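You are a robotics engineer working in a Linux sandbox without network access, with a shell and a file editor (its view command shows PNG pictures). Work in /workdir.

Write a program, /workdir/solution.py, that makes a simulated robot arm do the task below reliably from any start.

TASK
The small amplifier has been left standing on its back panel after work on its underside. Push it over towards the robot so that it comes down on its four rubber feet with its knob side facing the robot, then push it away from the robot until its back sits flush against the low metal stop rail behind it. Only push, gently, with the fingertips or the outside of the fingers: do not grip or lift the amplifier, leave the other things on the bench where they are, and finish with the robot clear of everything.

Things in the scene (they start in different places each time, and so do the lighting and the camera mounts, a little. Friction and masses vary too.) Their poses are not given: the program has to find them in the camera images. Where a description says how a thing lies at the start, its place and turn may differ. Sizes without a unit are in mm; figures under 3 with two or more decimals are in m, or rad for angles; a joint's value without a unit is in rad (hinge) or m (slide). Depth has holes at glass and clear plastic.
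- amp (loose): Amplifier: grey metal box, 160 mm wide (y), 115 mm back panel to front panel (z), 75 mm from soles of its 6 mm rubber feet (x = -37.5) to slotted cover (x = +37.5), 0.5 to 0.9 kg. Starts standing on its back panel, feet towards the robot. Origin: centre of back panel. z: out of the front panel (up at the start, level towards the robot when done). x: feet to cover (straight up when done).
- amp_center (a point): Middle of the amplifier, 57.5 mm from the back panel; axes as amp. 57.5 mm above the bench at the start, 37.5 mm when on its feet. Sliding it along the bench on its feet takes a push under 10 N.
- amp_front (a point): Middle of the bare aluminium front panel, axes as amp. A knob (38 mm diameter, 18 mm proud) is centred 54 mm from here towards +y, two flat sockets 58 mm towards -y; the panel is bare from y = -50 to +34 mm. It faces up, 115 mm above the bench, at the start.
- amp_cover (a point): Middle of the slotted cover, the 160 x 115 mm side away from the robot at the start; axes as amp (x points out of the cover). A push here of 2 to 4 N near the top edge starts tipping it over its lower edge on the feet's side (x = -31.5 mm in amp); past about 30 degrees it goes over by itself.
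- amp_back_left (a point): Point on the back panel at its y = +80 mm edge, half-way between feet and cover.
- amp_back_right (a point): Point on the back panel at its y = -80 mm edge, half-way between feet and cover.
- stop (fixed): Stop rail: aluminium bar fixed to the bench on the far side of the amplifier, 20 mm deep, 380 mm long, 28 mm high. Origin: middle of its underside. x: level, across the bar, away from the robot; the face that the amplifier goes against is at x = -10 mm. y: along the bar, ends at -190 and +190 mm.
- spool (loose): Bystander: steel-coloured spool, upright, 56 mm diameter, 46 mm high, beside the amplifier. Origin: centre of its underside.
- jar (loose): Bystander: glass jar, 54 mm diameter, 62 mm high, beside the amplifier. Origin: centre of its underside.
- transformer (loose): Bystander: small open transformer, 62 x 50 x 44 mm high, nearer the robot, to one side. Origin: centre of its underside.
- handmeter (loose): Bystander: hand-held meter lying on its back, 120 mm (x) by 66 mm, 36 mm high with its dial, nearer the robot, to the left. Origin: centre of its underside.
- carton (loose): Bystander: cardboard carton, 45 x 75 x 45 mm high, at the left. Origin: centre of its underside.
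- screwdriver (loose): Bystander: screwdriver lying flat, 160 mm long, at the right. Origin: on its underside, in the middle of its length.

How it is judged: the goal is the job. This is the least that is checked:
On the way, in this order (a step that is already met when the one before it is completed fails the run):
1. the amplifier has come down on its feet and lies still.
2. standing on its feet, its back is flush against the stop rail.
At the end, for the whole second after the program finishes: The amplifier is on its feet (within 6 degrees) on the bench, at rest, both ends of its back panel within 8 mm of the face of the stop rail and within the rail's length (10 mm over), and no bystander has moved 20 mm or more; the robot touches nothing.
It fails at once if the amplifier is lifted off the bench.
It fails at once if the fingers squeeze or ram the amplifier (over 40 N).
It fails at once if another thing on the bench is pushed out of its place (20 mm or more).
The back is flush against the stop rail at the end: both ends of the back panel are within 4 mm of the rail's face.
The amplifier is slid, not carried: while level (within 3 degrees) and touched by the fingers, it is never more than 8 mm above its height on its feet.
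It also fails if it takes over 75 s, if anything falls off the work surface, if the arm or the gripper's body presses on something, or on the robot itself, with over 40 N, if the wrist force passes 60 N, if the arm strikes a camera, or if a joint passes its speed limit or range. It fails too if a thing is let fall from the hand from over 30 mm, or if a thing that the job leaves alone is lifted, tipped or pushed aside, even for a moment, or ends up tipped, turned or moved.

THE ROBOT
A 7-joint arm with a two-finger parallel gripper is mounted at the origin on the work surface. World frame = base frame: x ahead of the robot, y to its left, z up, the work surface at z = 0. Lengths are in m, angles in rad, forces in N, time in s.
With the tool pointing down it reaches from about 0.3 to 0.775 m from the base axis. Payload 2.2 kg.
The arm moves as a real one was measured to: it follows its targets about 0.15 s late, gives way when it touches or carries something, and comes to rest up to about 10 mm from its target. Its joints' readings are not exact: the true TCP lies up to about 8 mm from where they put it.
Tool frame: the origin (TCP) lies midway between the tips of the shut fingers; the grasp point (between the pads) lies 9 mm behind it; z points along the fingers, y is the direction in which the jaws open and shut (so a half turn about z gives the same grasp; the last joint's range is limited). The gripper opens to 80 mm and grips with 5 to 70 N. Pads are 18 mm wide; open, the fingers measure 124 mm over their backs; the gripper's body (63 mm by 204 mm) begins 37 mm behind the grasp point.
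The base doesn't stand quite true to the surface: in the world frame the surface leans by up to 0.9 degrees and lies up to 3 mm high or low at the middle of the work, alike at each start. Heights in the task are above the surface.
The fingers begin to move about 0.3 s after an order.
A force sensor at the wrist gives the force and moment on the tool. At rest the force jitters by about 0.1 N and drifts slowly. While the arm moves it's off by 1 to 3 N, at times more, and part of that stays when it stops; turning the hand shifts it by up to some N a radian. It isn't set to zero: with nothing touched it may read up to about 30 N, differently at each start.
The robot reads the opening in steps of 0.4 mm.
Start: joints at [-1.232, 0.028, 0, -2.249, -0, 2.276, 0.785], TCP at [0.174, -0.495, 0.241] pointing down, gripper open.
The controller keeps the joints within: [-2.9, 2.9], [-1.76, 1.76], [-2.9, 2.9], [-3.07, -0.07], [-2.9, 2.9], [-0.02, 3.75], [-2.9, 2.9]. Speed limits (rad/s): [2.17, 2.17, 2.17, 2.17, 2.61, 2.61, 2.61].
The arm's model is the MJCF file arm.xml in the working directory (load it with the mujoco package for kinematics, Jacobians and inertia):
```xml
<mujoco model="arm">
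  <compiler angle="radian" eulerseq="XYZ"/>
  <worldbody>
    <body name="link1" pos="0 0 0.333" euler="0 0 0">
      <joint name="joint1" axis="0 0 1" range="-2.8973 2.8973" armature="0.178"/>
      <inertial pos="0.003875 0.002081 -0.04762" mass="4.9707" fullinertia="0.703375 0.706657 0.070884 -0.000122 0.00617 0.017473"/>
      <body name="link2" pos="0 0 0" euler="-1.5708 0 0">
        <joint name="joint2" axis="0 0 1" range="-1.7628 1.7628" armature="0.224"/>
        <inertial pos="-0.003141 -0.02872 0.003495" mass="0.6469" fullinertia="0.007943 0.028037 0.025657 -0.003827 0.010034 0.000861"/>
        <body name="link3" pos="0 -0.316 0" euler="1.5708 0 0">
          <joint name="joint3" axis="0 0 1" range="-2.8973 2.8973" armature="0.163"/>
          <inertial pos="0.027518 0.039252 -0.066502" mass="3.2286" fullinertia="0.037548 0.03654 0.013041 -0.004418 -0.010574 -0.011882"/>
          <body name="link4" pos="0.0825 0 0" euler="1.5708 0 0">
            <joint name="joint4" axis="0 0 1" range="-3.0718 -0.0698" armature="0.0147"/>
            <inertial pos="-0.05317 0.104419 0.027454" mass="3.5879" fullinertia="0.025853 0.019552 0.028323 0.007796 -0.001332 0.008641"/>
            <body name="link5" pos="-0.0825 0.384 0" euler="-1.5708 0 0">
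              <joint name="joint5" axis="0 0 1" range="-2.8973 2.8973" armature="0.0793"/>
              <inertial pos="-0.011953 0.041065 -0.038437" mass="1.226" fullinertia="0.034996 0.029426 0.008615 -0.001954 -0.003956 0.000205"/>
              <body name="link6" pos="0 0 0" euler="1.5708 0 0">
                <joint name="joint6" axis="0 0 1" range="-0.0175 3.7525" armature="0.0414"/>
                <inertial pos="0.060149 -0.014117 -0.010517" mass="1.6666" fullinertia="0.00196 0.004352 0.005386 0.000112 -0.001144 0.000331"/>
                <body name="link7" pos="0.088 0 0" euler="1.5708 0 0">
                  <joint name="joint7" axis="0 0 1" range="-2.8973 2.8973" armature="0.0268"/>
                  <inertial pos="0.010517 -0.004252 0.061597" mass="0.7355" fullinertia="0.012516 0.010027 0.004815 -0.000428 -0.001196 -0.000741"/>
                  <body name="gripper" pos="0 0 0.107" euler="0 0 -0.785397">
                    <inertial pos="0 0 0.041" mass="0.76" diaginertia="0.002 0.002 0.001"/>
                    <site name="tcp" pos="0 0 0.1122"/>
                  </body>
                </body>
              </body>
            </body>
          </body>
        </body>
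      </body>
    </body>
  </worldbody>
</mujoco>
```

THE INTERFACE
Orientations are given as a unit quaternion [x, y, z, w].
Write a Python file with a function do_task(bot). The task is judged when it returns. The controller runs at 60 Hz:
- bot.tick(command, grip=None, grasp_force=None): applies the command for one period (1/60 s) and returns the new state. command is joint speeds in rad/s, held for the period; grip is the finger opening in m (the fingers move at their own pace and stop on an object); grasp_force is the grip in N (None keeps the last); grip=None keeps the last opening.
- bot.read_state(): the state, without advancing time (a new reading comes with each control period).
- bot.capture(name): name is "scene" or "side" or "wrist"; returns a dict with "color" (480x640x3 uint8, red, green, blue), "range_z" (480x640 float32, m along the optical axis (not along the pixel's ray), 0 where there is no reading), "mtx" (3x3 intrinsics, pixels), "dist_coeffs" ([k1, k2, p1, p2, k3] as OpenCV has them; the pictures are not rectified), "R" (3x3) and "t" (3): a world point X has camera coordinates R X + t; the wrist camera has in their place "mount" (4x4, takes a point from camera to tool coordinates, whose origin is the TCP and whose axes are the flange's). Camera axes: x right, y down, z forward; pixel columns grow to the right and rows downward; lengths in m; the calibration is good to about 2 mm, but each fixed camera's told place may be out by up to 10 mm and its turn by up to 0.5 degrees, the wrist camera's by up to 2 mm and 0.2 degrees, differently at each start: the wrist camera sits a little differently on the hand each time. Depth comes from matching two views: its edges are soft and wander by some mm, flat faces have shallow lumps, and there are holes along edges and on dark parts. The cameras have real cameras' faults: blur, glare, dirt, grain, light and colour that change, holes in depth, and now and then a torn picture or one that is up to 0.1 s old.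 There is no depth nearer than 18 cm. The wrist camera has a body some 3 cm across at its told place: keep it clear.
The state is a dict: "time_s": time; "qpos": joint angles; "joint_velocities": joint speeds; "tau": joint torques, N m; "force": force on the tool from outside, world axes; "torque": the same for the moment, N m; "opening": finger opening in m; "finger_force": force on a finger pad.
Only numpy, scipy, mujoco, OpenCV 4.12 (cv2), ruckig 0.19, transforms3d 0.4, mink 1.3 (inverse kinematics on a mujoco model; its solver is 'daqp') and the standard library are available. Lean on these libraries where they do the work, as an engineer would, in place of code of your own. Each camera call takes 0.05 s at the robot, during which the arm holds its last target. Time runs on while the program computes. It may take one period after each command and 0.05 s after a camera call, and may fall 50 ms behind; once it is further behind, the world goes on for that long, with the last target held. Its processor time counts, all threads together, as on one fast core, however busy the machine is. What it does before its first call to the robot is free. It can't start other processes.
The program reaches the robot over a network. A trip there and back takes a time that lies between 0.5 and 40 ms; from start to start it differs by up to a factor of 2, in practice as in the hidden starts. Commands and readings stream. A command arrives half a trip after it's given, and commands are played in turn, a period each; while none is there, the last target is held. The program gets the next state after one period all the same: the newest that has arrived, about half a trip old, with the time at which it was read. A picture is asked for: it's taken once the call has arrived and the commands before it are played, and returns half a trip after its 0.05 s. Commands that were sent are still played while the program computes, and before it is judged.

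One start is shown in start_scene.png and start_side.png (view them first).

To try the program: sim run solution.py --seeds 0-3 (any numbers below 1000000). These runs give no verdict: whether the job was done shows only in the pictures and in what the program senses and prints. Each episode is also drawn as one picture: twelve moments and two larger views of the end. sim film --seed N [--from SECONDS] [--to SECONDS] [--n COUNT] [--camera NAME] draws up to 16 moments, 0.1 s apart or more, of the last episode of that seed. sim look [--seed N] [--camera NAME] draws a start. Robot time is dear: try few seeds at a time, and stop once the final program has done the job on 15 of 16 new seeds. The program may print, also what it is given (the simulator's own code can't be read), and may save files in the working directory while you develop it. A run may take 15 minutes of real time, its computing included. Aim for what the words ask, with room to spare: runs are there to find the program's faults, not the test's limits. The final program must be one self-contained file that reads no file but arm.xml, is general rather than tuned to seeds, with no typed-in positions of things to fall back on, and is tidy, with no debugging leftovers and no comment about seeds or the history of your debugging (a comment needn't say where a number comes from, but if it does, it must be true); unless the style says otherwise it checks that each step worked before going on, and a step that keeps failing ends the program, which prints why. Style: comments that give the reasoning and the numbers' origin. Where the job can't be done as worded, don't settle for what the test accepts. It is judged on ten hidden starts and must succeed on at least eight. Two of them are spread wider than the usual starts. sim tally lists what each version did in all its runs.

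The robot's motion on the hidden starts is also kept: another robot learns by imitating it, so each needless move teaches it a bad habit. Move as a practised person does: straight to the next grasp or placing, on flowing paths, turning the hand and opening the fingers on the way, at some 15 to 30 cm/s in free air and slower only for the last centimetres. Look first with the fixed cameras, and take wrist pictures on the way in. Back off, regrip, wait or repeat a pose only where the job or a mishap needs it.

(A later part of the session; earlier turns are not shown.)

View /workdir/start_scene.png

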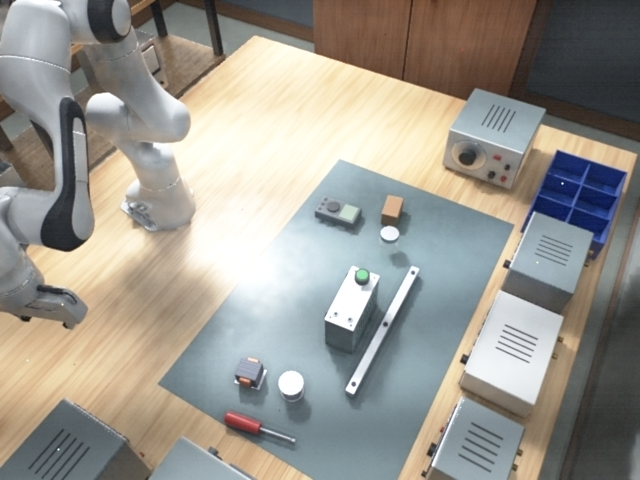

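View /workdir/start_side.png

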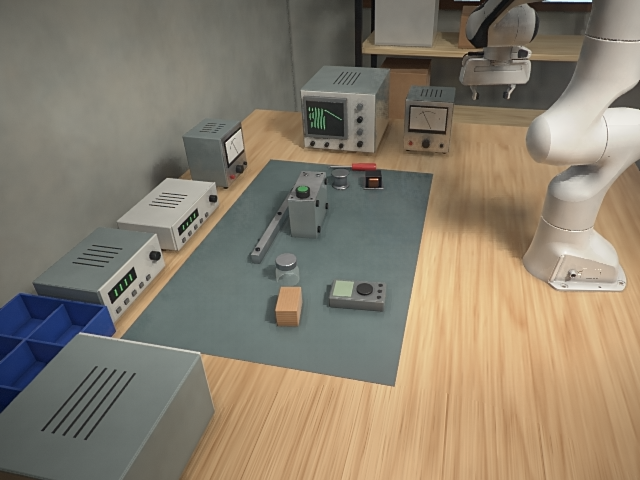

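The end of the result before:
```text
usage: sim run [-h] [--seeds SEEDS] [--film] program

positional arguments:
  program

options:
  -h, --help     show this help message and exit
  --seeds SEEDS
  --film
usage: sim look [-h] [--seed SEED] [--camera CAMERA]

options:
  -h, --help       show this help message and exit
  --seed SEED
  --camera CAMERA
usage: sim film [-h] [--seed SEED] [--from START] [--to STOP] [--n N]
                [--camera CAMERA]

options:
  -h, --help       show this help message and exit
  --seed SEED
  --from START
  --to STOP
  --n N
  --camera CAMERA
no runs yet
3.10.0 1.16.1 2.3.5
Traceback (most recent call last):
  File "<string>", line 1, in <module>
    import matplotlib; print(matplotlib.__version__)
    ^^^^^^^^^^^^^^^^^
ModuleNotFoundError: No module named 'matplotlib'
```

```bash
cd /workdir; mkdir -p dev data; cat > dev/cap.py <<'E'
import numpy as np, pickle, time, os
def do_task(bot):
    s=bot.read_state(); print(s)
    d={'state':s}
    for n in ('scene','side','wrist'):
        d[n]=[bot.capture(n) for _ in range(2)]
    print(bot.read_state()['time_s'])
    k=len(os.listdir('/workdir/data'))
    h=int(abs(d['scene'][0]['t'][0])*1e6)
    pickle.dump(d,open(f'/workdir/data/cap_{h}.pkl','wb'))
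    print(h)
    for n in ('scene','side','wrist'):
        print(n,{k:v for k,v in d[n][0].items() if k not in('color','range_z')})
E
time sim run dev/cap.py --seeds 0-5; ls data pics
```

```text
seed 0: ran (1.77 s)
  peaks (forces smoothed over 0.04 s; joint_speed as a share of its limit): {'wrist_N': 0.06, 'joint_speed': 0.0}
  printed:
    {'time_s': 0.0, 'qpos': array([-1.23211236e+00,  2.68987648e-02,  1.23464241e-04, -2.25046946e+00,
           -1.99430562e-08,  2.27623932e+00,  7.85422869e-01]), 'joint_velocities': array([-0.00260516, -0.00105638, -0.00204419, -0.000673  ,  0.00083053,
            0.00441693,  0.00056068]), 'tau': array([  0.24851298, -28.93965459,   0.27988971,  21.22140257,
             0.47476295,   2.36459898,   0.03746077]), 'force': array([  4.41389835,   8.4629487 , -14.17412682]), 'torque': array([ 0.26995787, -0.01133985,  0.07575528]), 'finger_force': 0.0, 'opening': 0.08035199999999999}
    0.4667
    448537
    scene {'mtx': array([[534.53,   0.  , 319.5 ],
           [  0.  , 534.53, 239.5 ],
           [  0.  ,   0.  ,   1.  ]]), 'dist_coeffs': array([0., 0., 0., 0., 0.]), 'R': array([[ 0.86879693,  0.49511178, -0.00749732],
           [ 0.38028991, -0.67685738, -0.63027269],
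           [-0.31713005,  0.54472782, -0.77633764]]), 't': array([-0.44853785, -0.08567385,  1.54615795])}
    side {'mtx': array([[489.2,   0. , 350.7],
           [  0. , 489.2, 223.2],
           [  0. ,   0. ,   1. ]]), 'dist_coeffs': array([0.0271, 0.    , 0.    , 0.    , 0.    ]), 'R': array([[-0.97126383, -0.23622591,  0.02904992],
           [-0.15099317,  0.5172245 , -0.842425  ],
           [ 0.18397728, -0.82260327, -0.53802995]]), 't': array([0.49242723, 0.12140512, 1.1547472 ])}
    wrist {'mtx': array([[432.4,   0. , 320.5],
           [  0. , 432.2, 239.9],
           [  0. ,   0. ,   1. ]]), 'dist_coeffs': array([-0.028 ,  0.0185,  0.    ,  0.    ,  0.    ]), 'mount': array([[ 2.38190733e-04, -9.36966629e-01, -3.49418775e-01,
             7.74779279e-02],
           [ 9.99999645e-01,  5.05678789e-04, -6.74301209e-04,
            -1.20679424e-02],
           [ 8.08491393e-04, -3.49418490e-01,  9.36966416e-01,
            -9.06637428e-02],
           [ 0.00000000e+00,  0.00000000e+00,  0.00000000e+00,
             1.00000000e+00]])}
seed 1: ran (1.84 s)
  peaks (forces smoothed over 0.04 s; joint_speed as a share of its limit): {'wrist_N': 0.06, 'joint_speed': 0.0}
  printed:
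    {'time_s': 0.0, 'qpos': array([-1.23209765e+00,  2.69122450e-02,  1.02951056e-04, -2.25048410e+00,
            4.13520462e-06,  2.27627823e+00,  7.85393795e-01]), 'joint_velocities': array([-2.22486197e-03, -9.05647948e-05,  2.91749277e-03,  1.57679963e-03,
            1.15698092e-03,  2.44290492e-03,  1.30574131e-03]), 'tau': array([  0.24972224, -28.93065655,   0.2842154 ,  21.23211374,
             0.48277829,   2.36805486,   0.03731989]), 'force': array([ 1.2545919 , -8.08263776, -3.65538587]), 'torque': array([ 0.01939914, -0.01085476,  0.01726456]), 'finger_force': 0.0, 'opening': 0.08035199999999999}
    0.525
    457748
    scene {'mtx': array([[534.53,   0.  , 319.5 ],
           [  0.  , 534.53, 239.5 ],
           [  0.  ,   0.  ,   1.  ]]), 'dist_coeffs': array([0., 0., 0., 0., 0.]), 'R': array([[ 8.71898807e-01,  4.89685947e-01,  3.78619796e-04],
           [ 3.71119085e-01, -6.60282542e-01, -6.52914687e-01],
           [-3.19473151e-01,  5.69416050e-01, -7.57431362e-01]]), 't': array([-0.45774839, -0.08256081,  1.52403279])}
    side {'mtx': array([[489.2,   0. , 350.7],
           [  0. , 489.2, 223.2],
           [  0. ,   0. ,   1. ]]), 'dist_coeffs': array([0.0271, 0.    , 0.    , 0.    , 0.    ]), 'R': array([[-0.9779555 , -0.20869622, -0.00699423],
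           [-0.10754724,  0.53211443, -0.83981416],
           [ 0.17898777, -0.82054867, -0.54282894]]), 't': array([0.49511526, 0.09746587, 1.17701425])}
    wrist {'mtx': array([[432.4,   0. , 320.5],
           [  0. , 432.2, 239.9],
           [  0. ,   0. ,   1. ]]), 'dist_coeffs': array([-0.028 ,  0.0185,  0.    ,  0.    ,  0.    ]), 'mount': array([[ 2.38190733e-04, -9.36966629e-01, -3.49418775e-01,
             7.74781099e-02],
           [ 9.99999645e-01,  5.05678789e-04, -6.74301209e-04,
            -1.20706982e-02],
           [ 8.08491393e-04, -3.49418490e-01,  9.36966416e-01,
            -9.06628113e-02],
           [ 0.00000000e+00,  0.00000000e+00,  0.00000000e+00,
             1.00000000e+00]])}
seed 2: ran (1.84 s)
  peaks (forces smoothed over 0.04 s; joint_speed as a share of its limit): {'wrist_N': 0.06, 'joint_speed': 0.0}
  printed:
    {'time_s': 0.0, 'qpos': array([-1.23207786e+00,  2.69127484e-02,  1.12411372e-04, -2.25047083e+00,
           -1.18679729e-05,  2.27629003e+00,  7.85403598e-01]), 'joint_velocities': array([ 0.00161663,  0.00094706,  0.00166812, -0.00256895,  0.00083594,
            0.00111594,  0.00050185]), 'tau': array([ 2.48350649e-01, -2.89389157e+01,  2.70767116e-01,  2.12213044e+01,
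            4.77228057e-01,  2.36520966e+00,  2.77279690e-02]), 'force': array([ -0.33019962,  -3.06793344, -12.16775443]), 'torque': array([ 0.06925729, -0.1811224 ,  0.04271802]), 'finger_force': 0.0, 'opening': 0.08035199999999999}
    0.525
    455512
    scene {'mtx': array([[534.53,   0.  , 319.5 ],
           [  0.  , 534.53, 239.5 ],
           [  0.  ,   0.  ,   1.  ]]), 'dist_coeffs': array([0., 0., 0., 0., 0.]), 'R': array([[ 0.86954765,  0.4934028 , -0.02098953],
           [ 0.37295491, -0.68394895, -0.62699161],
           [-0.32371518,  0.53737093, -0.7787432 ]]), 't': array([-0.45551295, -0.09920967,  1.5363098 ])}
    side {'mtx': array([[489.2,   0. , 350.7],
           [  0. , 489.2, 223.2],
           [  0. ,   0. ,   1. ]]), 'dist_coeffs': array([0.0271, 0.    , 0.    , 0.    , 0.    ]), 'R': array([[-0.97068751, -0.24012698,  0.01023684],
           [-0.14008617,  0.53064653, -0.83593667],
           [ 0.1952988 , -0.81286733, -0.54873043]]), 't': array([0.51153073, 0.12056194, 1.18676548])}
    wrist {'mtx': array([[432.4,   0. , 320.5],
           [  0. , 432.2, 239.9],
           [  0. ,   0. ,   1. ]]), 'dist_coeffs': array([-0.028 ,  0.0185,  0.    ,  0.    ,  0.    ]), 'mount': array([[ 2.38190733e-04, -9.36966629e-01, -3.49418775e-01,
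             7.74780032e-02],
           [ 9.99999645e-01,  5.05678789e-04, -6.74301209e-04,
            -1.20777642e-02],
           [ 8.08491393e-04, -3.49418490e-01,  9.36966416e-01,
            -9.06599125e-02],
           [ 0.00000000e+00,  0.00000000e+00,  0.00000000e+00,
             1.00000000e+00]])}
seed 3: ran (1.84 s)
  peaks (forces smoothed over 0.04 s; joint_speed as a share of its limit): {'wrist_N': 0.06, 'joint_speed': 0.0}
  printed:
    {'time_s': 0.0, 'qpos': array([-1.23209212e+00,  2.69101018e-02,  9.77199830e-05, -2.25047251e+00,
            2.39321292e-05,  2.27627048e+00,  7.85408236e-01]), 'joint_velocities': array([ 0.00025914,  0.00146032, -0.00040361, -0.00196344, -0.00042401,
           -0.00111348,  0.0001627 ]), 'tau': array([  0.25748601, -28.93507326,   0.27546489,  21.21308694,
             0.47699412,   2.37043235,   0.03919782]), 'force': array([3.99901641e+00, 1.54030325e-03, 4.07873275e-01]), 'torque': array([-0.00511001, -0.05477174,  0.0277898 ]), 'finger_force': 0.0, 'opening': 0.08035199999999999}
    0.525
    449921
    scene {'mtx': array([[534.53,   0.  , 319.5 ],
           [  0.  , 534.53, 239.5 ],
           [  0.  ,   0.  ,   1.  ]]), 'dist_coeffs': array([0., 0., 0., 0., 0.]), 'R': array([[ 0.86460073,  0.50235074, -0.01045536],
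           [ 0.38558487, -0.67668832, -0.6272298 ],
           [-0.32216437,  0.53827191, -0.77876406]]), 't': array([-0.44992108, -0.11496096,  1.54465069])}
    side {'mtx': array([[489.2,   0. , 350.7],
           [  0. , 489.2, 223.2],
           [  0. ,   0. ,   1. ]]), 'dist_coeffs': array([0.0271, 0.    , 0.    , 0.    , 0.    ]), 'R': array([[-0.97357883, -0.22760305,  0.01846929],
           [-0.13152294,  0.49279491, -0.86014818],
           [ 0.18667077, -0.8398512 , -0.50970971]]), 't': array([0.47821207, 0.13917209, 1.17978529])}
    wrist {'mtx': array([[432.4,   0. , 320.5],
           [  0. , 432.2, 239.9],
           [  0. ,   0. ,   1. ]]), 'dist_coeffs': array([-0.028 ,  0.0185,  0.    ,  0.    ,  0.    ]), 'mount': array([[ 2.38190733e-04, -9.36966629e-01, -3.49418775e-01,
             7.74788035e-02],
           [ 9.99999645e-01,  5.05678789e-04, -6.74301209e-04,
            -1.20710084e-02],
           [ 8.08491393e-04, -3.49418490e-01,  9.36966416e-01,
            -9.06633372e-02],
           [ 0.00000000e+00,  0.00000000e+00,  0.00000000e+00,
             1.00000000e+00]])}
seed 4: ran (1.75 s)
  peaks (forces smoothed over 0.04 s; joint_speed as a share of its limit): {'wrist_N': 0.06, 'joint_speed': 0.0}
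  printed:
    {'time_s': 0.0, 'qpos': array([-1.23209419e+00,  2.69128642e-02,  1.08257765e-04, -2.25046071e+00,
            7.20352208e-06,  2.27626948e+00,  7.85376316e-01]), 'joint_velocities': array([-7.56440732e-04, -1.13418688e-03, -1.08431534e-03, -5.96635850e-05,
            5.73408477e-04, -5.20703020e-05,  1.55960348e-04]), 'tau': array([ 2.51579753e-01, -2.89461979e+01,  2.72176718e-01,  2.12229546e+01,
            4.72900804e-01,  2.37705540e+00,  2.55481946e-02]), 'force': array([-9.97263348, -0.85011948, -3.00735861]), 'torque': array([-0.04028652,  0.2697659 ,  0.08852652]), 'finger_force': 0.0, 'opening': 0.08035199999999999}
    0.4417
    438014
    scene {'mtx': array([[534.53,   0.  , 319.5 ],
           [  0.  , 534.53, 239.5 ],
           [  0.  ,   0.  ,   1.  ]]), 'dist_coeffs': array([0., 0., 0., 0., 0.]), 'R': array([[ 0.85790336,  0.51351648, -0.01739679],
           [ 0.38396784, -0.66323694, -0.64240599],
           [-0.34142426,  0.54444245, -0.76616702]]), 't': array([-0.43801483, -0.06820082,  1.5411314 ])}
    side {'mtx': array([[489.2,   0. , 350.7],
           [  0. , 489.2, 223.2],
           [  0. ,   0. ,   1. ]]), 'dist_coeffs': array([0.0271, 0.    , 0.    , 0.    , 0.    ]), 'R': array([[-0.98092097, -0.19364663,  0.01717662],
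           [-0.12145751,  0.54145434, -0.83191061],
           [ 0.15179634, -0.81812479, -0.55464376]]), 't': array([0.47267684, 0.1154881 , 1.17300605])}
    wrist {'mtx': array([[432.4,   0. , 320.5],
           [  0. , 432.2, 239.9],
           [  0. ,   0. ,   1. ]]), 'dist_coeffs': array([-0.028 ,  0.0185,  0.    ,  0.    ,  0.    ]), 'mount': array([[ 2.38190733e-04, -9.36966629e-01, -3.49418775e-01,
             7.74777758e-02],
           [ 9.99999645e-01,  5.05678789e-04, -6.74301209e-04,
            -1.20694381e-02],
           [ 8.08491393e-04, -3.49418490e-01,  9.36966416e-01,
            -9.06630017e-02],
           [ 0.00000000e+00,  0.00000000e+00,  0.00000000e+00,
             1.00000000e+00]])}
seed 5: ran (1.78 s)
  peaks (forces smoothed over 0.04 s; joint_speed as a share of its limit): {'wrist_N': 0.06, 'joint_speed': 0.0}
  printed:
    {'time_s': 0.0, 'qpos': array([-1.23209101e+00,  2.68972675e-02,  1.04433074e-04, -2.25049494e+00,
            9.99775490e-06,  2.27625099e+00,  7.85371861e-01]), 'joint_velocities': array([-0.0012801 , -0.0022846 ,  0.00090044, -0.00071354,  0.00072231,
           -0.00281112, -0.00135185]), 'tau': array([  0.25533281, -28.94838336,   0.28042357,  21.20894519,
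             0.47127709,   2.36297501,   0.04113274]), 'force': array([ 1.92804433, -9.95100711, -1.94881975]), 'torque': array([-0.66978526, -0.0675216 , -0.30593923]), 'finger_force': 0.0, 'opening': 0.08035199999999999}
    0.4667
    459844
    scene {'mtx': array([[534.53,   0.  , 319.5 ],
           [  0.  , 534.53, 239.5 ],
           [  0.  ,   0.  ,   1.  ]]), 'dist_coeffs': array([0., 0., 0., 0., 0.]), 'R': array([[ 0.86762968,  0.49720384,  0.00266172],
           [ 0.38574937, -0.66974268, -0.63454091],
           [-0.31371351,  0.55157329, -0.77288469]]), 't': array([-0.45984438, -0.10059709,  1.53923766])}
    side {'mtx': array([[489.2,   0. , 350.7],
           [  0. , 489.2, 223.2],
           [  0. ,   0. ,   1. ]]), 'dist_coeffs': array([0.0271, 0.    , 0.    , 0.    , 0.    ]), 'R': array([[-0.97572087, -0.21852346, -0.01470612],
           [-0.10391599,  0.52100621, -0.84720363],
           [ 0.19279585, -0.82510607, -0.53106472]]), 't': array([0.49073777, 0.11971772, 1.1739762 ])}
    wrist {'mtx': array([[432.4,   0. , 320.5],
           [  0. , 432.2, 239.9],
           [  0. ,   0. ,   1. ]]), 'dist_coeffs': array([-0.028 ,  0.0185,  0.    ,  0.    ,  0.    ]), 'mount': array([[ 2.38190733e-04, -9.36966629e-01, -3.49418775e-01,
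             7.74780937e-02],
           [ 9.99999645e-01,  5.05678789e-04, -6.74301209e-04,
            -1.20761434e-02],
           [ 8.08491393e-04, -3.49418490e-01,  9.36966416e-01,
            -9.06606358e-02],
           [ 0.00000000e+00,  0.00000000e+00,  0.00000000e+00,
             1.00000000e+00]])}
6 run
data:
cap_438014.pkl
cap_448537.pkl
cap_449921.pkl
cap_455512.pkl
cap_457748.pkl
cap_459844.pkl

pics:

real	0m21.437s
user	0m0.036s
sys	0m0.008s
```

```bash
cd /workdir; ls . pics; cat > dev/hm.py <<'E'
import numpy as np, pickle, cv2, glob
def cloud(c,R=None,t=None):
    z=c['range_z']; v,u=np.nonzero(z>0)
    p=cv2.undistortPoints(np.stack([u,v],1).astype(np.float32)[:,None],c['mtx'],c['dist_coeffs'])[:,0]
    P=np.c_[p,np.ones(len(p))]*z[v,u][:,None]
    if R is None: R,t=c['R'],c['t']
    return (P-t)@R, c['color'][v,u]
def hm(P,res=0.002,x=(0.2,0.95),y=(-0.55,0.5),zmax=0.15):
    H=np.full((int((x[1]-x[0])/res),int((y[1]-y[0])/res)),-1.)
    i=((x[1]-P[:,0])/res).astype(int); j=((y[1]-P[:,1])/res).astype(int)
    m=(i>=0)&(j>=0)&(i<H.shape[0])&(j<H.shape[1])
    np.maximum.at(H,(i[m],j[m]),P[m,2])
    im=cv2.applyColorMap(np.clip((H+0.015)/zmax*255,0,255).astype(np.uint8),cv2.COLORMAP_TURBO); im[H==-1]=0
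    return im
if __name__=='__main__':
    rows=[]
    for h in (448537,457748,455512,449921,438014,459844):
        d=pickle.load(open(f'data/cap_{h}.pkl','rb'))
        rows.append(np.hstack([cv2.resize(d['scene'][0]['color'][...,::-1],(500,375))]+[hm(cloud(d[n][0])[0]) for n in('scene','side')]))
    cv2.imwrite('pics/a.png',np.vstack(rows[:3]));cv2.imwrite('pics/b.png',np.vstack(rows[3:]))
E
python dev/hm.py
```

View /workdir/pics/a.png

View /workdir/pics/b.png

```text
.:
arm.xml
data
dev
pics
start_scene.png
start_side.png

pics:
```

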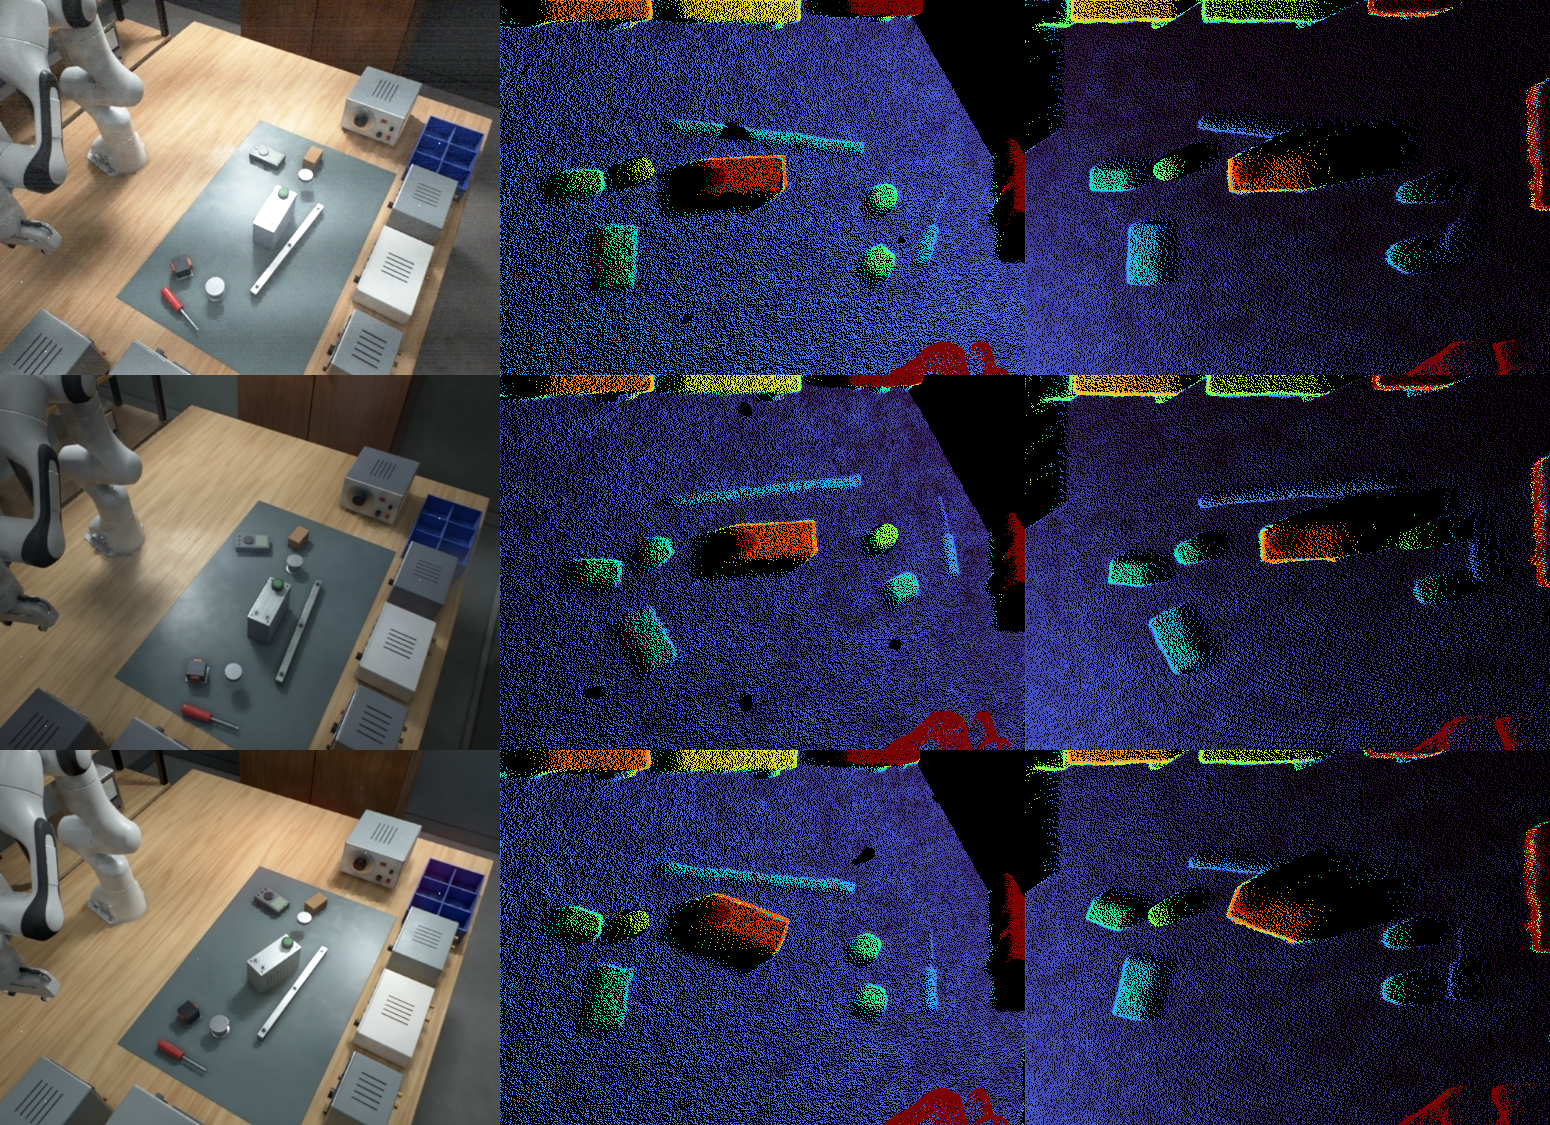

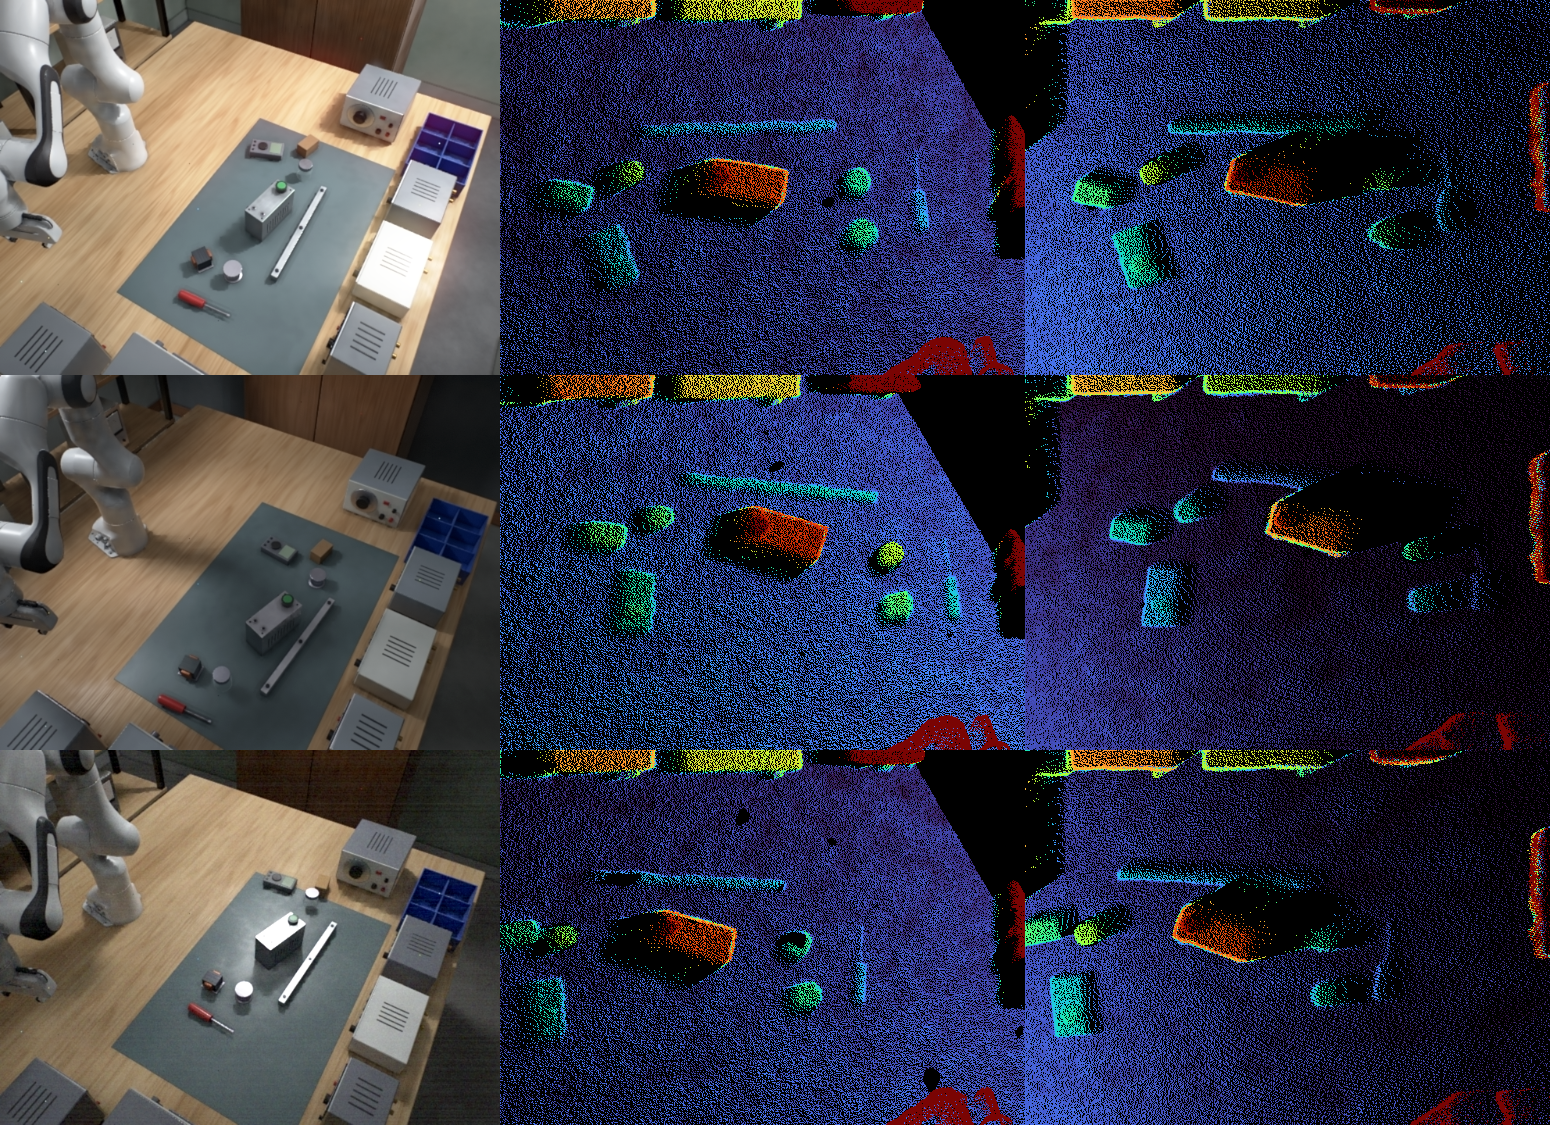

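```bash
cd /workdir; cat > solution.py <<'E'
"""Tip the amplifier onto its feet, then slide it back against the stop rail."""
from collections import deque
from dataclasses import dataclass, replace

import cv2
import mink
import mujoco
import numpy as np
from scipy.interpolate import BSpline
from scipy.optimize import least_squares
from scipy.spatial.transform import Rotation
from scipy.special import expit

DT = 1 / 60

AMP_WIDTH = 0.160
AMP_DEPTH = 0.115
AMP_HEIGHT = 0.075
AMP_BODY = 0.069
RAIL_DEPTH, RAIL_LENGTH, RAIL_HEIGHT = 0.020, 0.380, 0.028
REACH = (0.30, 0.775)

OPENING = 0.040
FINGER_HALF = 0.009
TIP_HEIGHT = 0.098
TIP_TILT = np.radians(-6)
PUSH_HEIGHT = 0.033
PUSH_TILT = np.radians(18)
PUSH_SIDE = -0.006

FAST, LOOK, TOUCH, SLIDE, CREEP = 0.28, 0.14, 0.06, 0.08, 0.015
ACCEL = 0.6
LAG = 0.15


class Failed(Exception):
    """A step did not work and trying again is no use."""


# ---------------------------------------------------------------- seeing

@dataclass(frozen=True)
class Shape:
    depth: float
    width: float
    height: float


STANDING = Shape(AMP_BODY, AMP_WIDTH, AMP_DEPTH)
LYING = Shape(AMP_DEPTH, AMP_WIDTH, AMP_HEIGHT)
RAIL = Shape(RAIL_DEPTH, RAIL_LENGTH, RAIL_HEIGHT)


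def axes(yaw):
    c, s = np.cos(yaw), np.sin(yaw)
    return np.array([[c, -s], [s, c]])


@dataclass(frozen=True)
class Place:
    xy: np.ndarray
    yaw: float
    bench: float

    def world(self, ahead, left=0.0):
        return self.xy + axes(self.yaw) @ (ahead, left)

    def local(self, xy):
        return (xy - self.xy) @ axes(self.yaw)

    def hand(self, ahead, left, up, tilt):
        return np.r_[self.world(ahead, left), self.bench + up, self.yaw, tilt]


class View:
    def __init__(self, picture, rotation, origin, stride):
        depth = picture["range_z"][::stride, ::stride]
        rows, cols = np.nonzero(depth > 0)
        if len(rows) < 1000:
            self.plane = None
            return
        pixels = np.c_[cols, rows].astype(np.float32)[:, None] * stride
        rays = cv2.undistortPoints(pixels, picture["mtx"], picture["dist_coeffs"])[:, 0]
        self.origin = origin
        self.points = origin + (np.c_[rays, np.ones(len(rays))] * depth[rows, cols, None]) @ rotation.T
        self.plane = self._fit_bench()
        self.heights = self.points[:, 2] - self.bench(self.points[:, :2])

    def _fit_bench(self):
        p = self.points[::5]
        p = p[(p[:, 0] > 0.2) & (np.hypot(p[:, 0], p[:, 1]) < 0.85) & (np.abs(p[:, 2]) < 0.04)]
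        design = np.c_[p[:, :2], np.ones(len(p))]
        plane = np.array([0, 0, np.median(p[:, 2])])
        for band in (0.015, 0.008, 0.005, 0.004):
            near = np.abs(design @ plane - p[:, 2]) < band
            plane = np.linalg.lstsq(design[near], p[near, 2], rcond=None)[0]
        return plane

    def bench(self, xy):
        return xy @ self.plane[:2] + self.plane[2]

    def evidence(self, shape):
        low = shape.height - 0.010
        filled = self.points[(self.heights > low) & (self.heights < shape.height + 0.020), :2]
        below = self.heights <= low
        eye = self.origin[2] - self.bench(self.origin[:2])
        rays = (self.points[below, :2] - self.origin[:2]) / (eye - self.heights[below, None])
        free = np.vstack([self.origin[:2] + rays[k::2] * (eye - level)
                          for k, level in enumerate((low, shape.height))])
        return filled, free

    def find(self, shape, near=None, spread=0.05, turn=np.radians(12)):
        if self.plane is None:
            return None
        filled, free = self.evidence(shape)
        if near is None:
            centre, half = np.array([np.mean(REACH), 0.0]), np.array([0.26, 0.40])
            yaws = np.radians(np.arange(-48, 49, 4))
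        else:
            centre, half = near.xy, np.array([spread, spread])
            yaws = near.yaw + np.linspace(-turn, turn, 7)
        guess = search(filled, free, shape, centre, half, yaws)
        pose, quality = refine(filled, free, shape, guess)
        self.quality = quality
        if quality[0] < 0.3 or quality[1] < 0.8 or quality[2] > 0.3:
            return None
        return Place(pose[:2], pose[2], self.bench(pose[:2]))


CELL, MARGIN = 0.005, 0.020


def outside(xy, pose, shape):
    local = np.abs((xy - pose[:2]) @ axes(pose[2]))
    return np.maximum(local[..., 0] - shape.depth / 2, local[..., 1] - shape.width / 2)


def occupancy(filled, free, corner, size):
    def count(xy):
        ij = np.floor((xy - corner) / CELL).astype(int)
        ij = ij[(ij[:, 0] >= 0) & (ij[:, 1] >= 0) & (ij[:, 0] < size[0]) & (ij[:, 1] < size[1])]
        return np.bincount(ij[:, 0] * size[1] + ij[:, 1], minlength=size[0] * size[1]).reshape(size)
    return np.sign(count(filled) - count(free)).astype(np.float32)


def search(filled, free, shape, centre, half, yaws):
    radius = int((np.hypot(shape.depth, shape.width) / 2 + MARGIN) / CELL)
    steps = np.round(half / CELL).astype(int)
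    grid = occupancy(filled, free, centre - (steps + radius + 0.5) * CELL, 2 * (steps + radius) + 1)
    cells = np.moveaxis(np.mgrid[-radius:radius + 1, -radius:radius + 1], 0, -1) * CELL
    best = (-np.inf, None)
    for yaw in yaws:
        distance = outside(cells, np.array([0, 0, yaw]), shape)
        inner, ring = distance <= 0, (distance > 0) & (distance < MARGIN)
        template = (inner / inner.sum() - ring / ring.sum()).astype(np.float32)
        _, score, _, (j, i) = cv2.minMaxLoc(cv2.matchTemplate(grid, template, cv2.TM_CCORR))
        if score > best[0]:
            best = (score, np.r_[centre + ((i, j) - steps) * CELL, yaw])
    return best[1]


def refine(filled, free, shape, pose):
    xy = np.vstack([filled, free])
    label = np.arange(len(xy)) < len(filled)
    close = outside(xy, pose, shape) < 1.5 * MARGIN
    xy, label = xy[close], label[close]
    start = pose
    for soft in (0.003, 0.0015):
        edge = np.abs(outside(xy, pose, shape)) < 5 * soft
        if edge.sum() < 50:
            return pose, (0, 0, 1)
        e, l = xy[edge], label[edge]
        pose = least_squares(lambda p: np.r_[expit(-outside(e, p, shape) / soft) - l, 20 * (p - start)[:2]],
                             pose, x_scale=(1, 1, 10), method="lm", ftol=1e-4, max_nfev=40).x
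    distance = outside(xy, pose, shape)
    inner, ring = distance < -0.004, (distance > 0.006) & (distance < MARGIN)
    if not inner.any() or not ring.any():
        return pose, (0, 0, 1)
    seen = len(np.unique(np.floor(xy[label & (distance < 0)] / 0.01) @ (1, 1000))) * 1e-4
    return pose, (seen / (shape.depth * shape.width), label[inner].mean(), label[ring].mean())


def fixed_view(bot, name):
    picture = bot.capture(name)
    return View(picture, picture["R"].T, -picture["R"].T @ picture["t"], 2)
E
cat > dev/t1.py <<'E'
import sys; sys.path.insert(0,'/workdir')
from solution import *
import pickle,time
class B:
    def __init__(s,d,k): s.d=d; s.k=k
    def capture(s,n): return s.d[n][s.k]
for h in (448537,457748,455512,449921,438014,459844):
    d=pickle.load(open(f'data/cap_{h}.pkl','rb'))
    for n in('scene','side'):
      for k in (0,1):
        t=time.process_time(); v=fixed_view(B(d,k),n); o=f'{h} {n:5s}'
        for sh in (STANDING,RAIL):
            p=v.find(sh); o+=f' | {np.round(v.quality,2)} '+(f'{np.round(p.xy*1e3)} {np.degrees(p.yaw):.1f} {p.bench*1e3:.1f}' if p else 'None')
        print(o,f'{time.process_time()-t:.3f}')
d=pickle.load(open(f'data/cap_448537.pkl','rb'))
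c=d['wrist'][0]
cv2.imwrite('pics/a.png',np.hstack([c['color'][...,::-1],cv2.applyColorMap(np.clip(c['range_z']*500,0,255).astype(np.uint8),cv2.COLORMAP_TURBO)]))
E
python dev/t1.py
```

View /workdir/pics/a.png

```text
448537 scene | [1.09 0.99 0.  ] [601.   8.] 3.1 2.9 | [1.11 1.   0.  ] [678. -37.] -7.2 1.0 0.147
448537 scene | [0.91 1.   0.  ] [602.   7.] 1.9 2.8 | [1.16 0.99 0.  ] [678. -37.] -6.9 1.0 0.086
448537 side  | [0.97 1.   0.  ] [601.  12.] 0.6 -13.0 | [0.53 1.   0.05] [679. -34.] -6.9 -14.8 0.083
448537 side  | [0.88 0.98 0.  ] [603.  12.] 0.4 -12.8 | [0.51 1.   0.01] [679. -36.] -6.5 -14.6 0.094
457748 scene | [1.1  0.99 0.  ] [621. -52.] 2.3 -4.5 | [1.3 1.  0. ] [719. -33.] 6.3 -5.1 0.098
457748 scene | [1.09 0.99 0.  ] [621. -52.] 2.7 -4.4 | [1.2  0.99 0.  ] [719. -31.] 6.3 -5.0 0.114
457748 side  | [0.91 0.99 0.04] [614. -54.] 4.2 -8.9 | [1.03 0.98 0.02] [714. -37.] 5.8 -10.2 0.123
457748 side  | [0.87 0.99 0.05] [614. -53.] 5.2 -8.9 | [1.04 0.98 0.01] [712. -31.] 5.4 -10.2 0.067
455512 scene | [1.07 1.   0.  ] [607.   5.] -21.3 -0.0 | [1.22 0.99 0.  ] [694. -21.] -6.0 -1.2 0.080
455512 scene | [1.06 0.99 0.  ] [608.   8.] -21.3 -0.1 | [0.99 0.99 0.  ] [693. -19.] -5.5 -1.2 0.072
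455512 side  | [0.94 0.98 0.02] [621.  10.] -18.9 -8.5 | [0.53 1.   0.02] [709. -15.] -4.5 -9.1 0.076
455512 side  | [0.89 0.98 0.01] [622.  11.] -17.0 -8.5 | [0.59 0.98 0.04] [709. -18.] -4.8 -9.1 0.073
449921 scene | [1.06 1.   0.  ] [588.   6.] -9.9 -4.3 | [1.22 0.99 0.  ] [695.  19.] 1.6 -5.1 0.076
449921 scene | [1.07 1.   0.  ] [589.   6.] -9.7 -4.3 | [1.22 0.98 0.  ] [696.  17.] 1.5 -5.0 0.078
449921 side  | [0.91 0.99 0.01] [587.  15.] -9.7 3.3 | [1.11 0.99 0.03] [694.  25.] 0.5 2.4 0.076
449921 side  | [0.89 1.   0.  ] [587.  15.] -10.0 3.2 | [1.07 1.   0.02] [695.  25.] 0.7 2.3 0.087
438014 scene | [1.09 1.   0.  ] [635. -71.] -17.2 2.9 | [1.33 1.   0.  ] [725. -66.] -5.5 1.6 0.096
438014 scene | [1.06 0.99 0.  ] [635. -71.] -16.6 3.1 | [1.26 1.   0.  ] [725. -63.] -5.5 1.8 0.095
438014 side  | [0.88 0.99 0.03] [643. -68.] -16.8 -13.5 | [0.62 0.98 0.03] [733. -64.] -5.4 -14.8 0.082
438014 side  | [0.88 1.   0.02] [642. -66.] -17.2 -13.7 | [0.62 1.   0.01] [734. -62.] -5.3 -14.9 0.094
459844 scene | [1.01 1.   0.01] [576. 109.] -16.7 -3.4 | [1.03 0.96 0.  ] [690. 122.] -2.8 -5.0 0.101
459844 scene | [0.94 1.   0.  ] [577. 109.] -17.5 -3.5 | [1.09 0.98 0.  ] [690. 117.] -3.3 -5.1 0.112
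459844 side  | [1.   0.98 0.02] [581. 120.] -18.8 -4.5 | [1.   0.99 0.03] [692. 127.] -3.1 -5.4 0.098
459844 side  | [0.97 1.   0.02] [582. 120.] -19.1 -4.7 | [1.04 1.   0.03] [692. 125.] -2.7 -5.7 0.112
```

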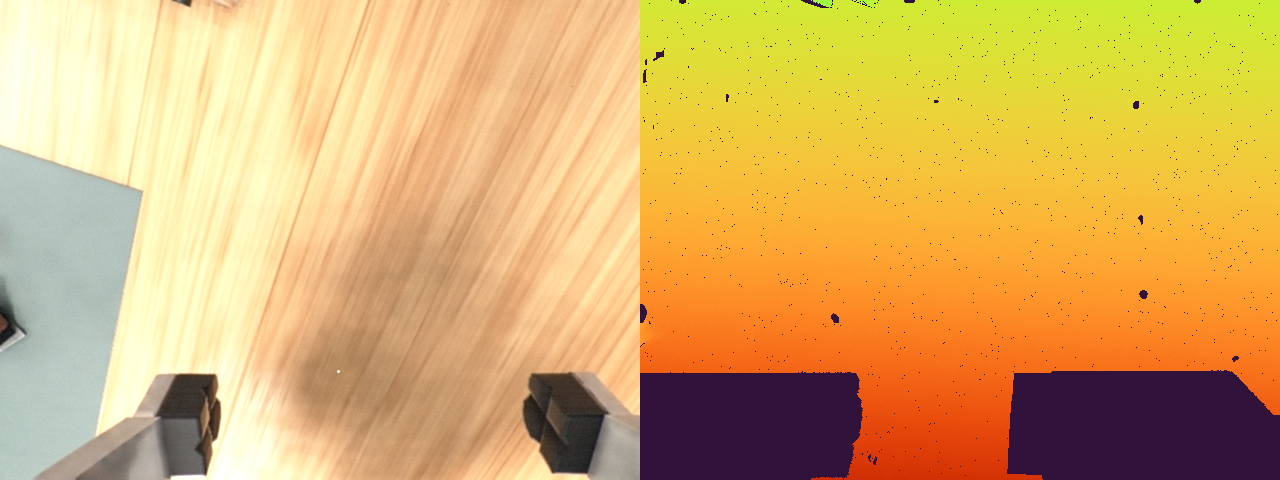

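```bash
cd /workdir; cat >> solution.py <<'E'


# ---------------------------------------------------------------- moving

def hand_rotation(pose):
    return Rotation.from_euler("ZYX", (pose[3], -pose[4], np.pi)).as_matrix()


class Arm:
    def __init__(self, bot):
        self.bot = bot
        model = mujoco.MjModel.from_xml_path("arm.xml")
        self.target = mink.Configuration(model)
        self.measured = mink.Configuration(model)
        self.reach = mink.FrameTask("tcp", "site", position_cost=1.0, orientation_cost=0.2, lm_damping=0.1)
        self.posture = mink.PostureTask(model, cost=[0, 0, 0.02, 0, 0, 0, 0])
        self.limits = [mink.ConfigurationLimit(model, min_distance_from_limits=0.06),
                       mink.VelocityLimit(model, {f"joint{i}": 1.6 for i in range(1, 8)})]
        self.state = bot.read_state()
        self.target.update(self.state["qpos"])
        self.posture.set_target_from_configuration(self.target)
        tool = self.tool(self.state["qpos"])
        yaw, pitch, _ = Rotation.from_matrix(tool[:3, :3]).as_euler("ZYX")
        self.pose = np.r_[tool[:3, 3], yaw, -pitch]
        self.velocity = np.zeros(3)
        self.trim = np.zeros(7)
        self.wanted = deque([self.target.q], maxlen=round(LAG / DT) + 1)
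        self.forces = deque([self.state["force"]], maxlen=5)
        self.zero = self.state["force"]

    def tool(self, q):
        self.measured.update(q)
        return self.measured.get_transform_frame_to_world("tcp", "site").as_matrix()

    def position(self):
        return self.tool(self.state["qpos"])[:3, 3]

    def force(self):
        return np.mean(self.forces, axis=0) - self.zero

    def tare(self):
        self.zero = np.mean(self.forces, axis=0)

    def step(self, pose, gain=1.5):
        self.reach.set_target(mink.SE3.from_rotation_and_translation(
            mink.SO3.from_matrix(hand_rotation(pose)), pose[:3]))
        speeds = mink.solve_ik(self.target, [self.reach, self.posture], DT, "daqp", 1e-6, limits=self.limits)
        self.target.integrate_inplace(speeds, DT)
        self.wanted.append(self.target.q)
        trim = np.clip(self.trim + gain * DT * (self.wanted[0] - self.state["qpos"]), -0.04, 0.04)
        self.state = self.bot.tick(speeds + (trim - self.trim) / DT, grip=OPENING)
        self.forces.append(self.state["force"])
        self.trim, self.velocity, self.pose = trim, (pose - self.pose)[:3] / DT, pose

    def hold(self, seconds):
        for _ in range(round(seconds / DT)):
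            self.step(self.pose)

    def path(self, route, end_speed=0.0):
        """Yield (pose, progress) each period."""
        speed = np.linalg.norm(self.velocity)
        points = [np.r_[self.pose, max(speed, route[0][1])]]
        if speed > 0.03:
            points.append(points[0] + np.r_[0.12 * self.velocity, 0, 0, 0])
        skipped = len(points)
        points += [np.r_[pose, limit] for pose, limit in route]
        spans = len(points) - 2
        if spans < 1:
            points.insert(1, np.mean(points, axis=0))
            spans = 1
        knots = np.r_[0, 0, np.arange(spans + 1), spans, spans]
        u = np.linspace(0, spans, 40 * spans)
        curve = BSpline(knots, np.array(points), 2)(u)
        steps = np.linalg.norm(np.diff(curve[:, :5], axis=0) * (1, 1, 1, 0.1, 0.1), axis=1)
        s = np.r_[0, np.cumsum(steps + 1e-9)]
        tangent = np.gradient(curve[:, :3], s, axis=0)
        bend = np.linalg.norm(np.gradient(tangent, s, axis=0), axis=1)
        cap = np.minimum(curve[:, 5] ** 2, ACCEL / (bend + 1e-6))
        cap[-1] = end_speed ** 2
        cap = np.minimum.accumulate((cap + 2 * ACCEL * s)[::-1])[::-1] - 2 * ACCEL * s
        at = 0.0
        while at < s[-1]:
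            speed = min(speed + ACCEL * DT, np.sqrt(max(np.interp(at, s, cap), 1e-4)))
            at = min(at + speed * DT, s[-1])
            yield np.array([np.interp(at, s, c) for c in curve.T[:5]]), np.interp(at, s, u) + 0.5 - skipped

    def follow(self, route, until=np.inf, end_speed=0.0, limit=25.0):
        for pose, progress in self.path(route, end_speed):
            self.step(pose)
            if np.linalg.norm(self.force()) > limit:
                return False
            if progress >= until:
                break
        return True

    def look(self):
        before = self.state
        picture = self.bot.capture("wrist")
        self.state = self.bot.read_state()
        camera = self.tool((before["qpos"] + self.state["qpos"]) / 2) @ picture["mount"]
        return View(picture, camera[:3, :3], camera[:3, 3], 4)


# ---------------------------------------------------------------- the job

def survey(bot):
    amp = rail = None
    for name in ("scene", "side") * 3:
        view = fixed_view(bot, name)
        amp = view.find(STANDING)
        if amp:
            rail = view.find(RAIL, replace(amp, xy=amp.xy + (0.11, 0), yaw=0.0), 0.12, np.radians(18))
        if amp and rail:
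            return amp, rail
    raise Failed("the fixed cameras show no standing amplifier with a rail behind it")


def show(name, p):
    print(name, None if p is None else f"{np.round(p.xy*1e3,1)} {np.degrees(p.yaw):.1f} {p.bench*1e3:.1f}")


def tipping_route(amp):
    behind = AMP_BODY / 2 + FINGER_HALF
    route = [(amp.hand(behind + 0.030, 0, 0.24, TIP_TILT), FAST),
             (amp.hand(behind + 0.030, 0, TIP_HEIGHT, TIP_TILT), LOOK),
             (amp.hand(behind + 0.010, 0, TIP_HEIGHT, TIP_TILT), TOUCH)]
    for angle in np.radians(np.arange(0, 41, 10)):
        ahead, up = axes(angle) @ (AMP_BODY, TIP_HEIGHT)
        route.append((amp.hand(ahead - AMP_BODY / 2 + FINGER_HALF, 0, up, TIP_TILT), TOUCH))
    return route


def fallen(amp):
    return replace(amp, xy=amp.world(-AMP_BODY / 2 - AMP_DEPTH / 2))


def approach_route(amp):
    front = -AMP_DEPTH / 2 - FINGER_HALF
    return [(amp.hand(front - 0.035, PUSH_SIDE, 0.18, PUSH_TILT), FAST),
            (amp.hand(front - 0.035, PUSH_SIDE, PUSH_HEIGHT, PUSH_TILT), LOOK),
            (amp.hand(front - 0.010, PUSH_SIDE, PUSH_HEIGHT, PUSH_TILT), TOUCH)]


def sliding_route(amp, rail):
    front = -AMP_DEPTH / 2 - FINGER_HALF
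    start = rail.local(amp.xy)
    travel = -RAIL_DEPTH / 2 - AMP_DEPTH / 2 - 0.010 - start[0]
    n = 8
    turn = amp.yaw - rail.yaw
    share = np.linspace(0, 1, n + 1)
    yaws = turn * np.clip(1 - share / 0.875, 0, 1)
    slip = np.clip(-0.06 * np.diff(yaws) / (travel / n), -0.3, 0.3)
    sideways = np.r_[0, np.cumsum(np.tan((yaws[1:] + yaws[:-1]) / 2 + slip)) * travel / n]
    room = (RAIL_LENGTH - AMP_WIDTH) / 2 - 0.02
    end = start[1] + sideways[-1]
    sideways += (np.clip(end, -room, room) - end) * share
    route = []
    for k in range(n + 1):
        place = Place(rail.world(start[0] + travel * share[k], start[1] + sideways[k]), rail.yaw + yaws[k],
                      amp.bench + (rail.bench - amp.bench) * share[k] * 0.6)
        route.append((place.hand(front, PUSH_SIDE, PUSH_HEIGHT, PUSH_TILT), SLIDE if k else TOUCH))
    return route


def press(arm, rail):
    forward, left = axes(rail.yaw).T
    for k in range(round(5 / DT)):
        force = arm.force()[:2]
        if -force @ forward > 16:
            return True
        side = force @ left
        give = 0.004 * (side - np.clip(side, -3, 3))
        arm.step(arm.pose + np.r_[(CREEP * forward + give * left) * DT, 0, 0, 0], gain=0)
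    return False


def do_task(bot):
    arm = Arm(bot)
    amp, rail = survey(bot)
    show("amp", amp), show("rail", rail)
    print("t", bot.read_state()["time_s"])
    over = amp.hand(-0.01, -0.04, 0.24, 0)
    arm.follow([(over, FAST)], end_speed=LOOK)
    view = arm.look()
    seen = view.find(STANDING, amp, 0.04)
    show("seen", seen); print(view.quality)
    rail = replace(rail, xy=rail.xy + seen.xy - amp.xy, bench=view.bench(rail.xy))
    amp = seen
    down = fallen(amp)
    arm.follow(tipping_route(amp) + [(down.hand(0.0, PUSH_SIDE, 0.18, PUSH_TILT / 2), FAST),
                                     (down.hand(-0.04, PUSH_SIDE, 0.18, PUSH_TILT * 0.8), FAST)], end_speed=LOOK)
    view = arm.look()
    amp = view.find(LYING, down, 0.05, np.radians(15))
    show("expected", down); show("down", amp); print(view.quality)
    arm.follow(approach_route(amp), end_speed=TOUCH)
    arm.tare()
    print("slide", arm.state["time_s"], arm.follow(sliding_route(amp, rail), end_speed=CREEP, limit=18))
    print("press", arm.state["time_s"], press(arm, rail), arm.state["time_s"], rail.local(arm.position()[:2]))
    here = Place(arm.pose[:2], rail.yaw, amp.bench)
    arm.follow([(here.hand(-0.04, 0, PUSH_HEIGHT, PUSH_TILT), LOOK), (here.hand(-0.04, 0, 0.1, PUSH_TILT), FAST),
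                (here.hand(-0.0, 0, 0.2, PUSH_TILT), FAST)], limit=50)
    arm.hold(0.3)
    view = arm.look()
    amp = view.find(LYING, replace(here, xy=here.world(0.06)), 0.04)
    show("end", amp); print(view.quality); show("rail0", rail)
    rail = view.find(RAIL, rail, 0.03, np.radians(3))
    show("rail", rail); print(view.quality)
    print("gaps", [1e3 * (-0.01 - rail.local(amp.world(AMP_DEPTH / 2, y))[0]) for y in (0.08, -0.08)])
E
cat > dev/logtail.py <<'E'

# ---- development logging only
import pickle as _pk, time as _tm, traceback as _tb
_task = do_task
_arms = []
_init = Arm.__init__
def _i(self, bot):
    _init(self, bot); _arms.append(self)
Arm.__init__ = _i
class _Log:
    def __init__(s, bot): s.bot=bot; s.ticks=[]; s.caps=[]
    def read_state(s): return s.bot.read_state()
    def tick(s, c, **k):
        st=s.bot.tick(c, **k); a=_arms[0]
        s.ticks.append(dict(st, cmd=np.array(c), pose=a.pose.copy(), qref=a.target.q, zero=a.zero, cpu=_tm.process_time())); return st
    def capture(s, n):
        b=s.bot.read_state(); p=s.bot.capture(n); s.caps.append(dict(name=n,pic=p,before=b,after=s.bot.read_state(),i=len(s.ticks))); return p
def do_task(bot):
    L=_Log(bot)
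    try: _task(L)
    except Exception: print(_tb.format_exc())
    print('T', bot.read_state()['time_s'])
    for n in ('scene','side'): L.capture(n)
    h=int(abs(L.caps[0]['pic']['t'][0])*1e6); print('log',h)
    _pk.dump(dict(ticks=L.ticks,caps=L.caps),open(f'/workdir/data/run_{h}.pkl','wb'))
E
cat > dev/run.sh <<'E'
cd /workdir; cat solution.py dev/logtail.py > dev/logged.py; sim run dev/logged.py --seeds $1
E
cat > dev/fake.py <<'E'
import sys; sys.path.insert(0,'/workdir')
from solution import *
import pickle,time
class B:
    def __init__(s,d): s.d=d; s.st=dict(d['state']); s.n=0; s.mx=0
    def capture(s,n): return s.d[n][0]
    def read_state(s): return dict(s.st)
    def tick(s,c,**k): s.st['qpos']=s.st['qpos']+c*DT; s.n+=1; s.mx=max(s.mx,abs(c).max()); return dict(s.st)
b=B(pickle.load(open('data/cap_455512.pkl','rb'))); arm=Arm(b); amp,rail=survey(b)
t=time.process_time()
for r in ([(amp.hand(-0.01,-0.04,0.24,0),FAST)],tipping_route(amp),approach_route(fallen(amp)),sliding_route(fallen(amp),rail)):
    for p,_ in arm.path(r,0.05): arm.step(p,0)
    print(b.n/60,b.mx,arm.pose.round(3),arm.position().round(3),b.st['qpos'].round(2))
print((time.process_time()-t)/b.n)
E
python dev/fake.py
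```

```text
2.6166666666666667 0.6067233562227864 [ 0.583 -0.028  0.24  -0.371  0.   ] [ 0.583 -0.028  0.24 ] [-0.05  0.19  0.   -2.03 -0.    2.23  1.11]
5.616666666666666 1.200668325833988 [ 0.574  0.018  0.119 -0.371 -0.105] [0.574 0.018 0.119] [ 0.02  0.41  0.   -2.05  0.06  2.36  1.14]
7.283333333333333 1.600000000000004 [ 0.448  0.061  0.033 -0.371  0.314] [0.448 0.061 0.033] [-0.01  0.38  0.   -2.47 -1.6   3.03  2.73]
8.933333333333334 1.600000000000004 [ 0.552  0.     0.032 -0.104  0.314] [0.552 0.    0.032] [-0.13  0.53  0.   -2.3  -0.88  3.15  1.64]
0.00039951674440298564
```

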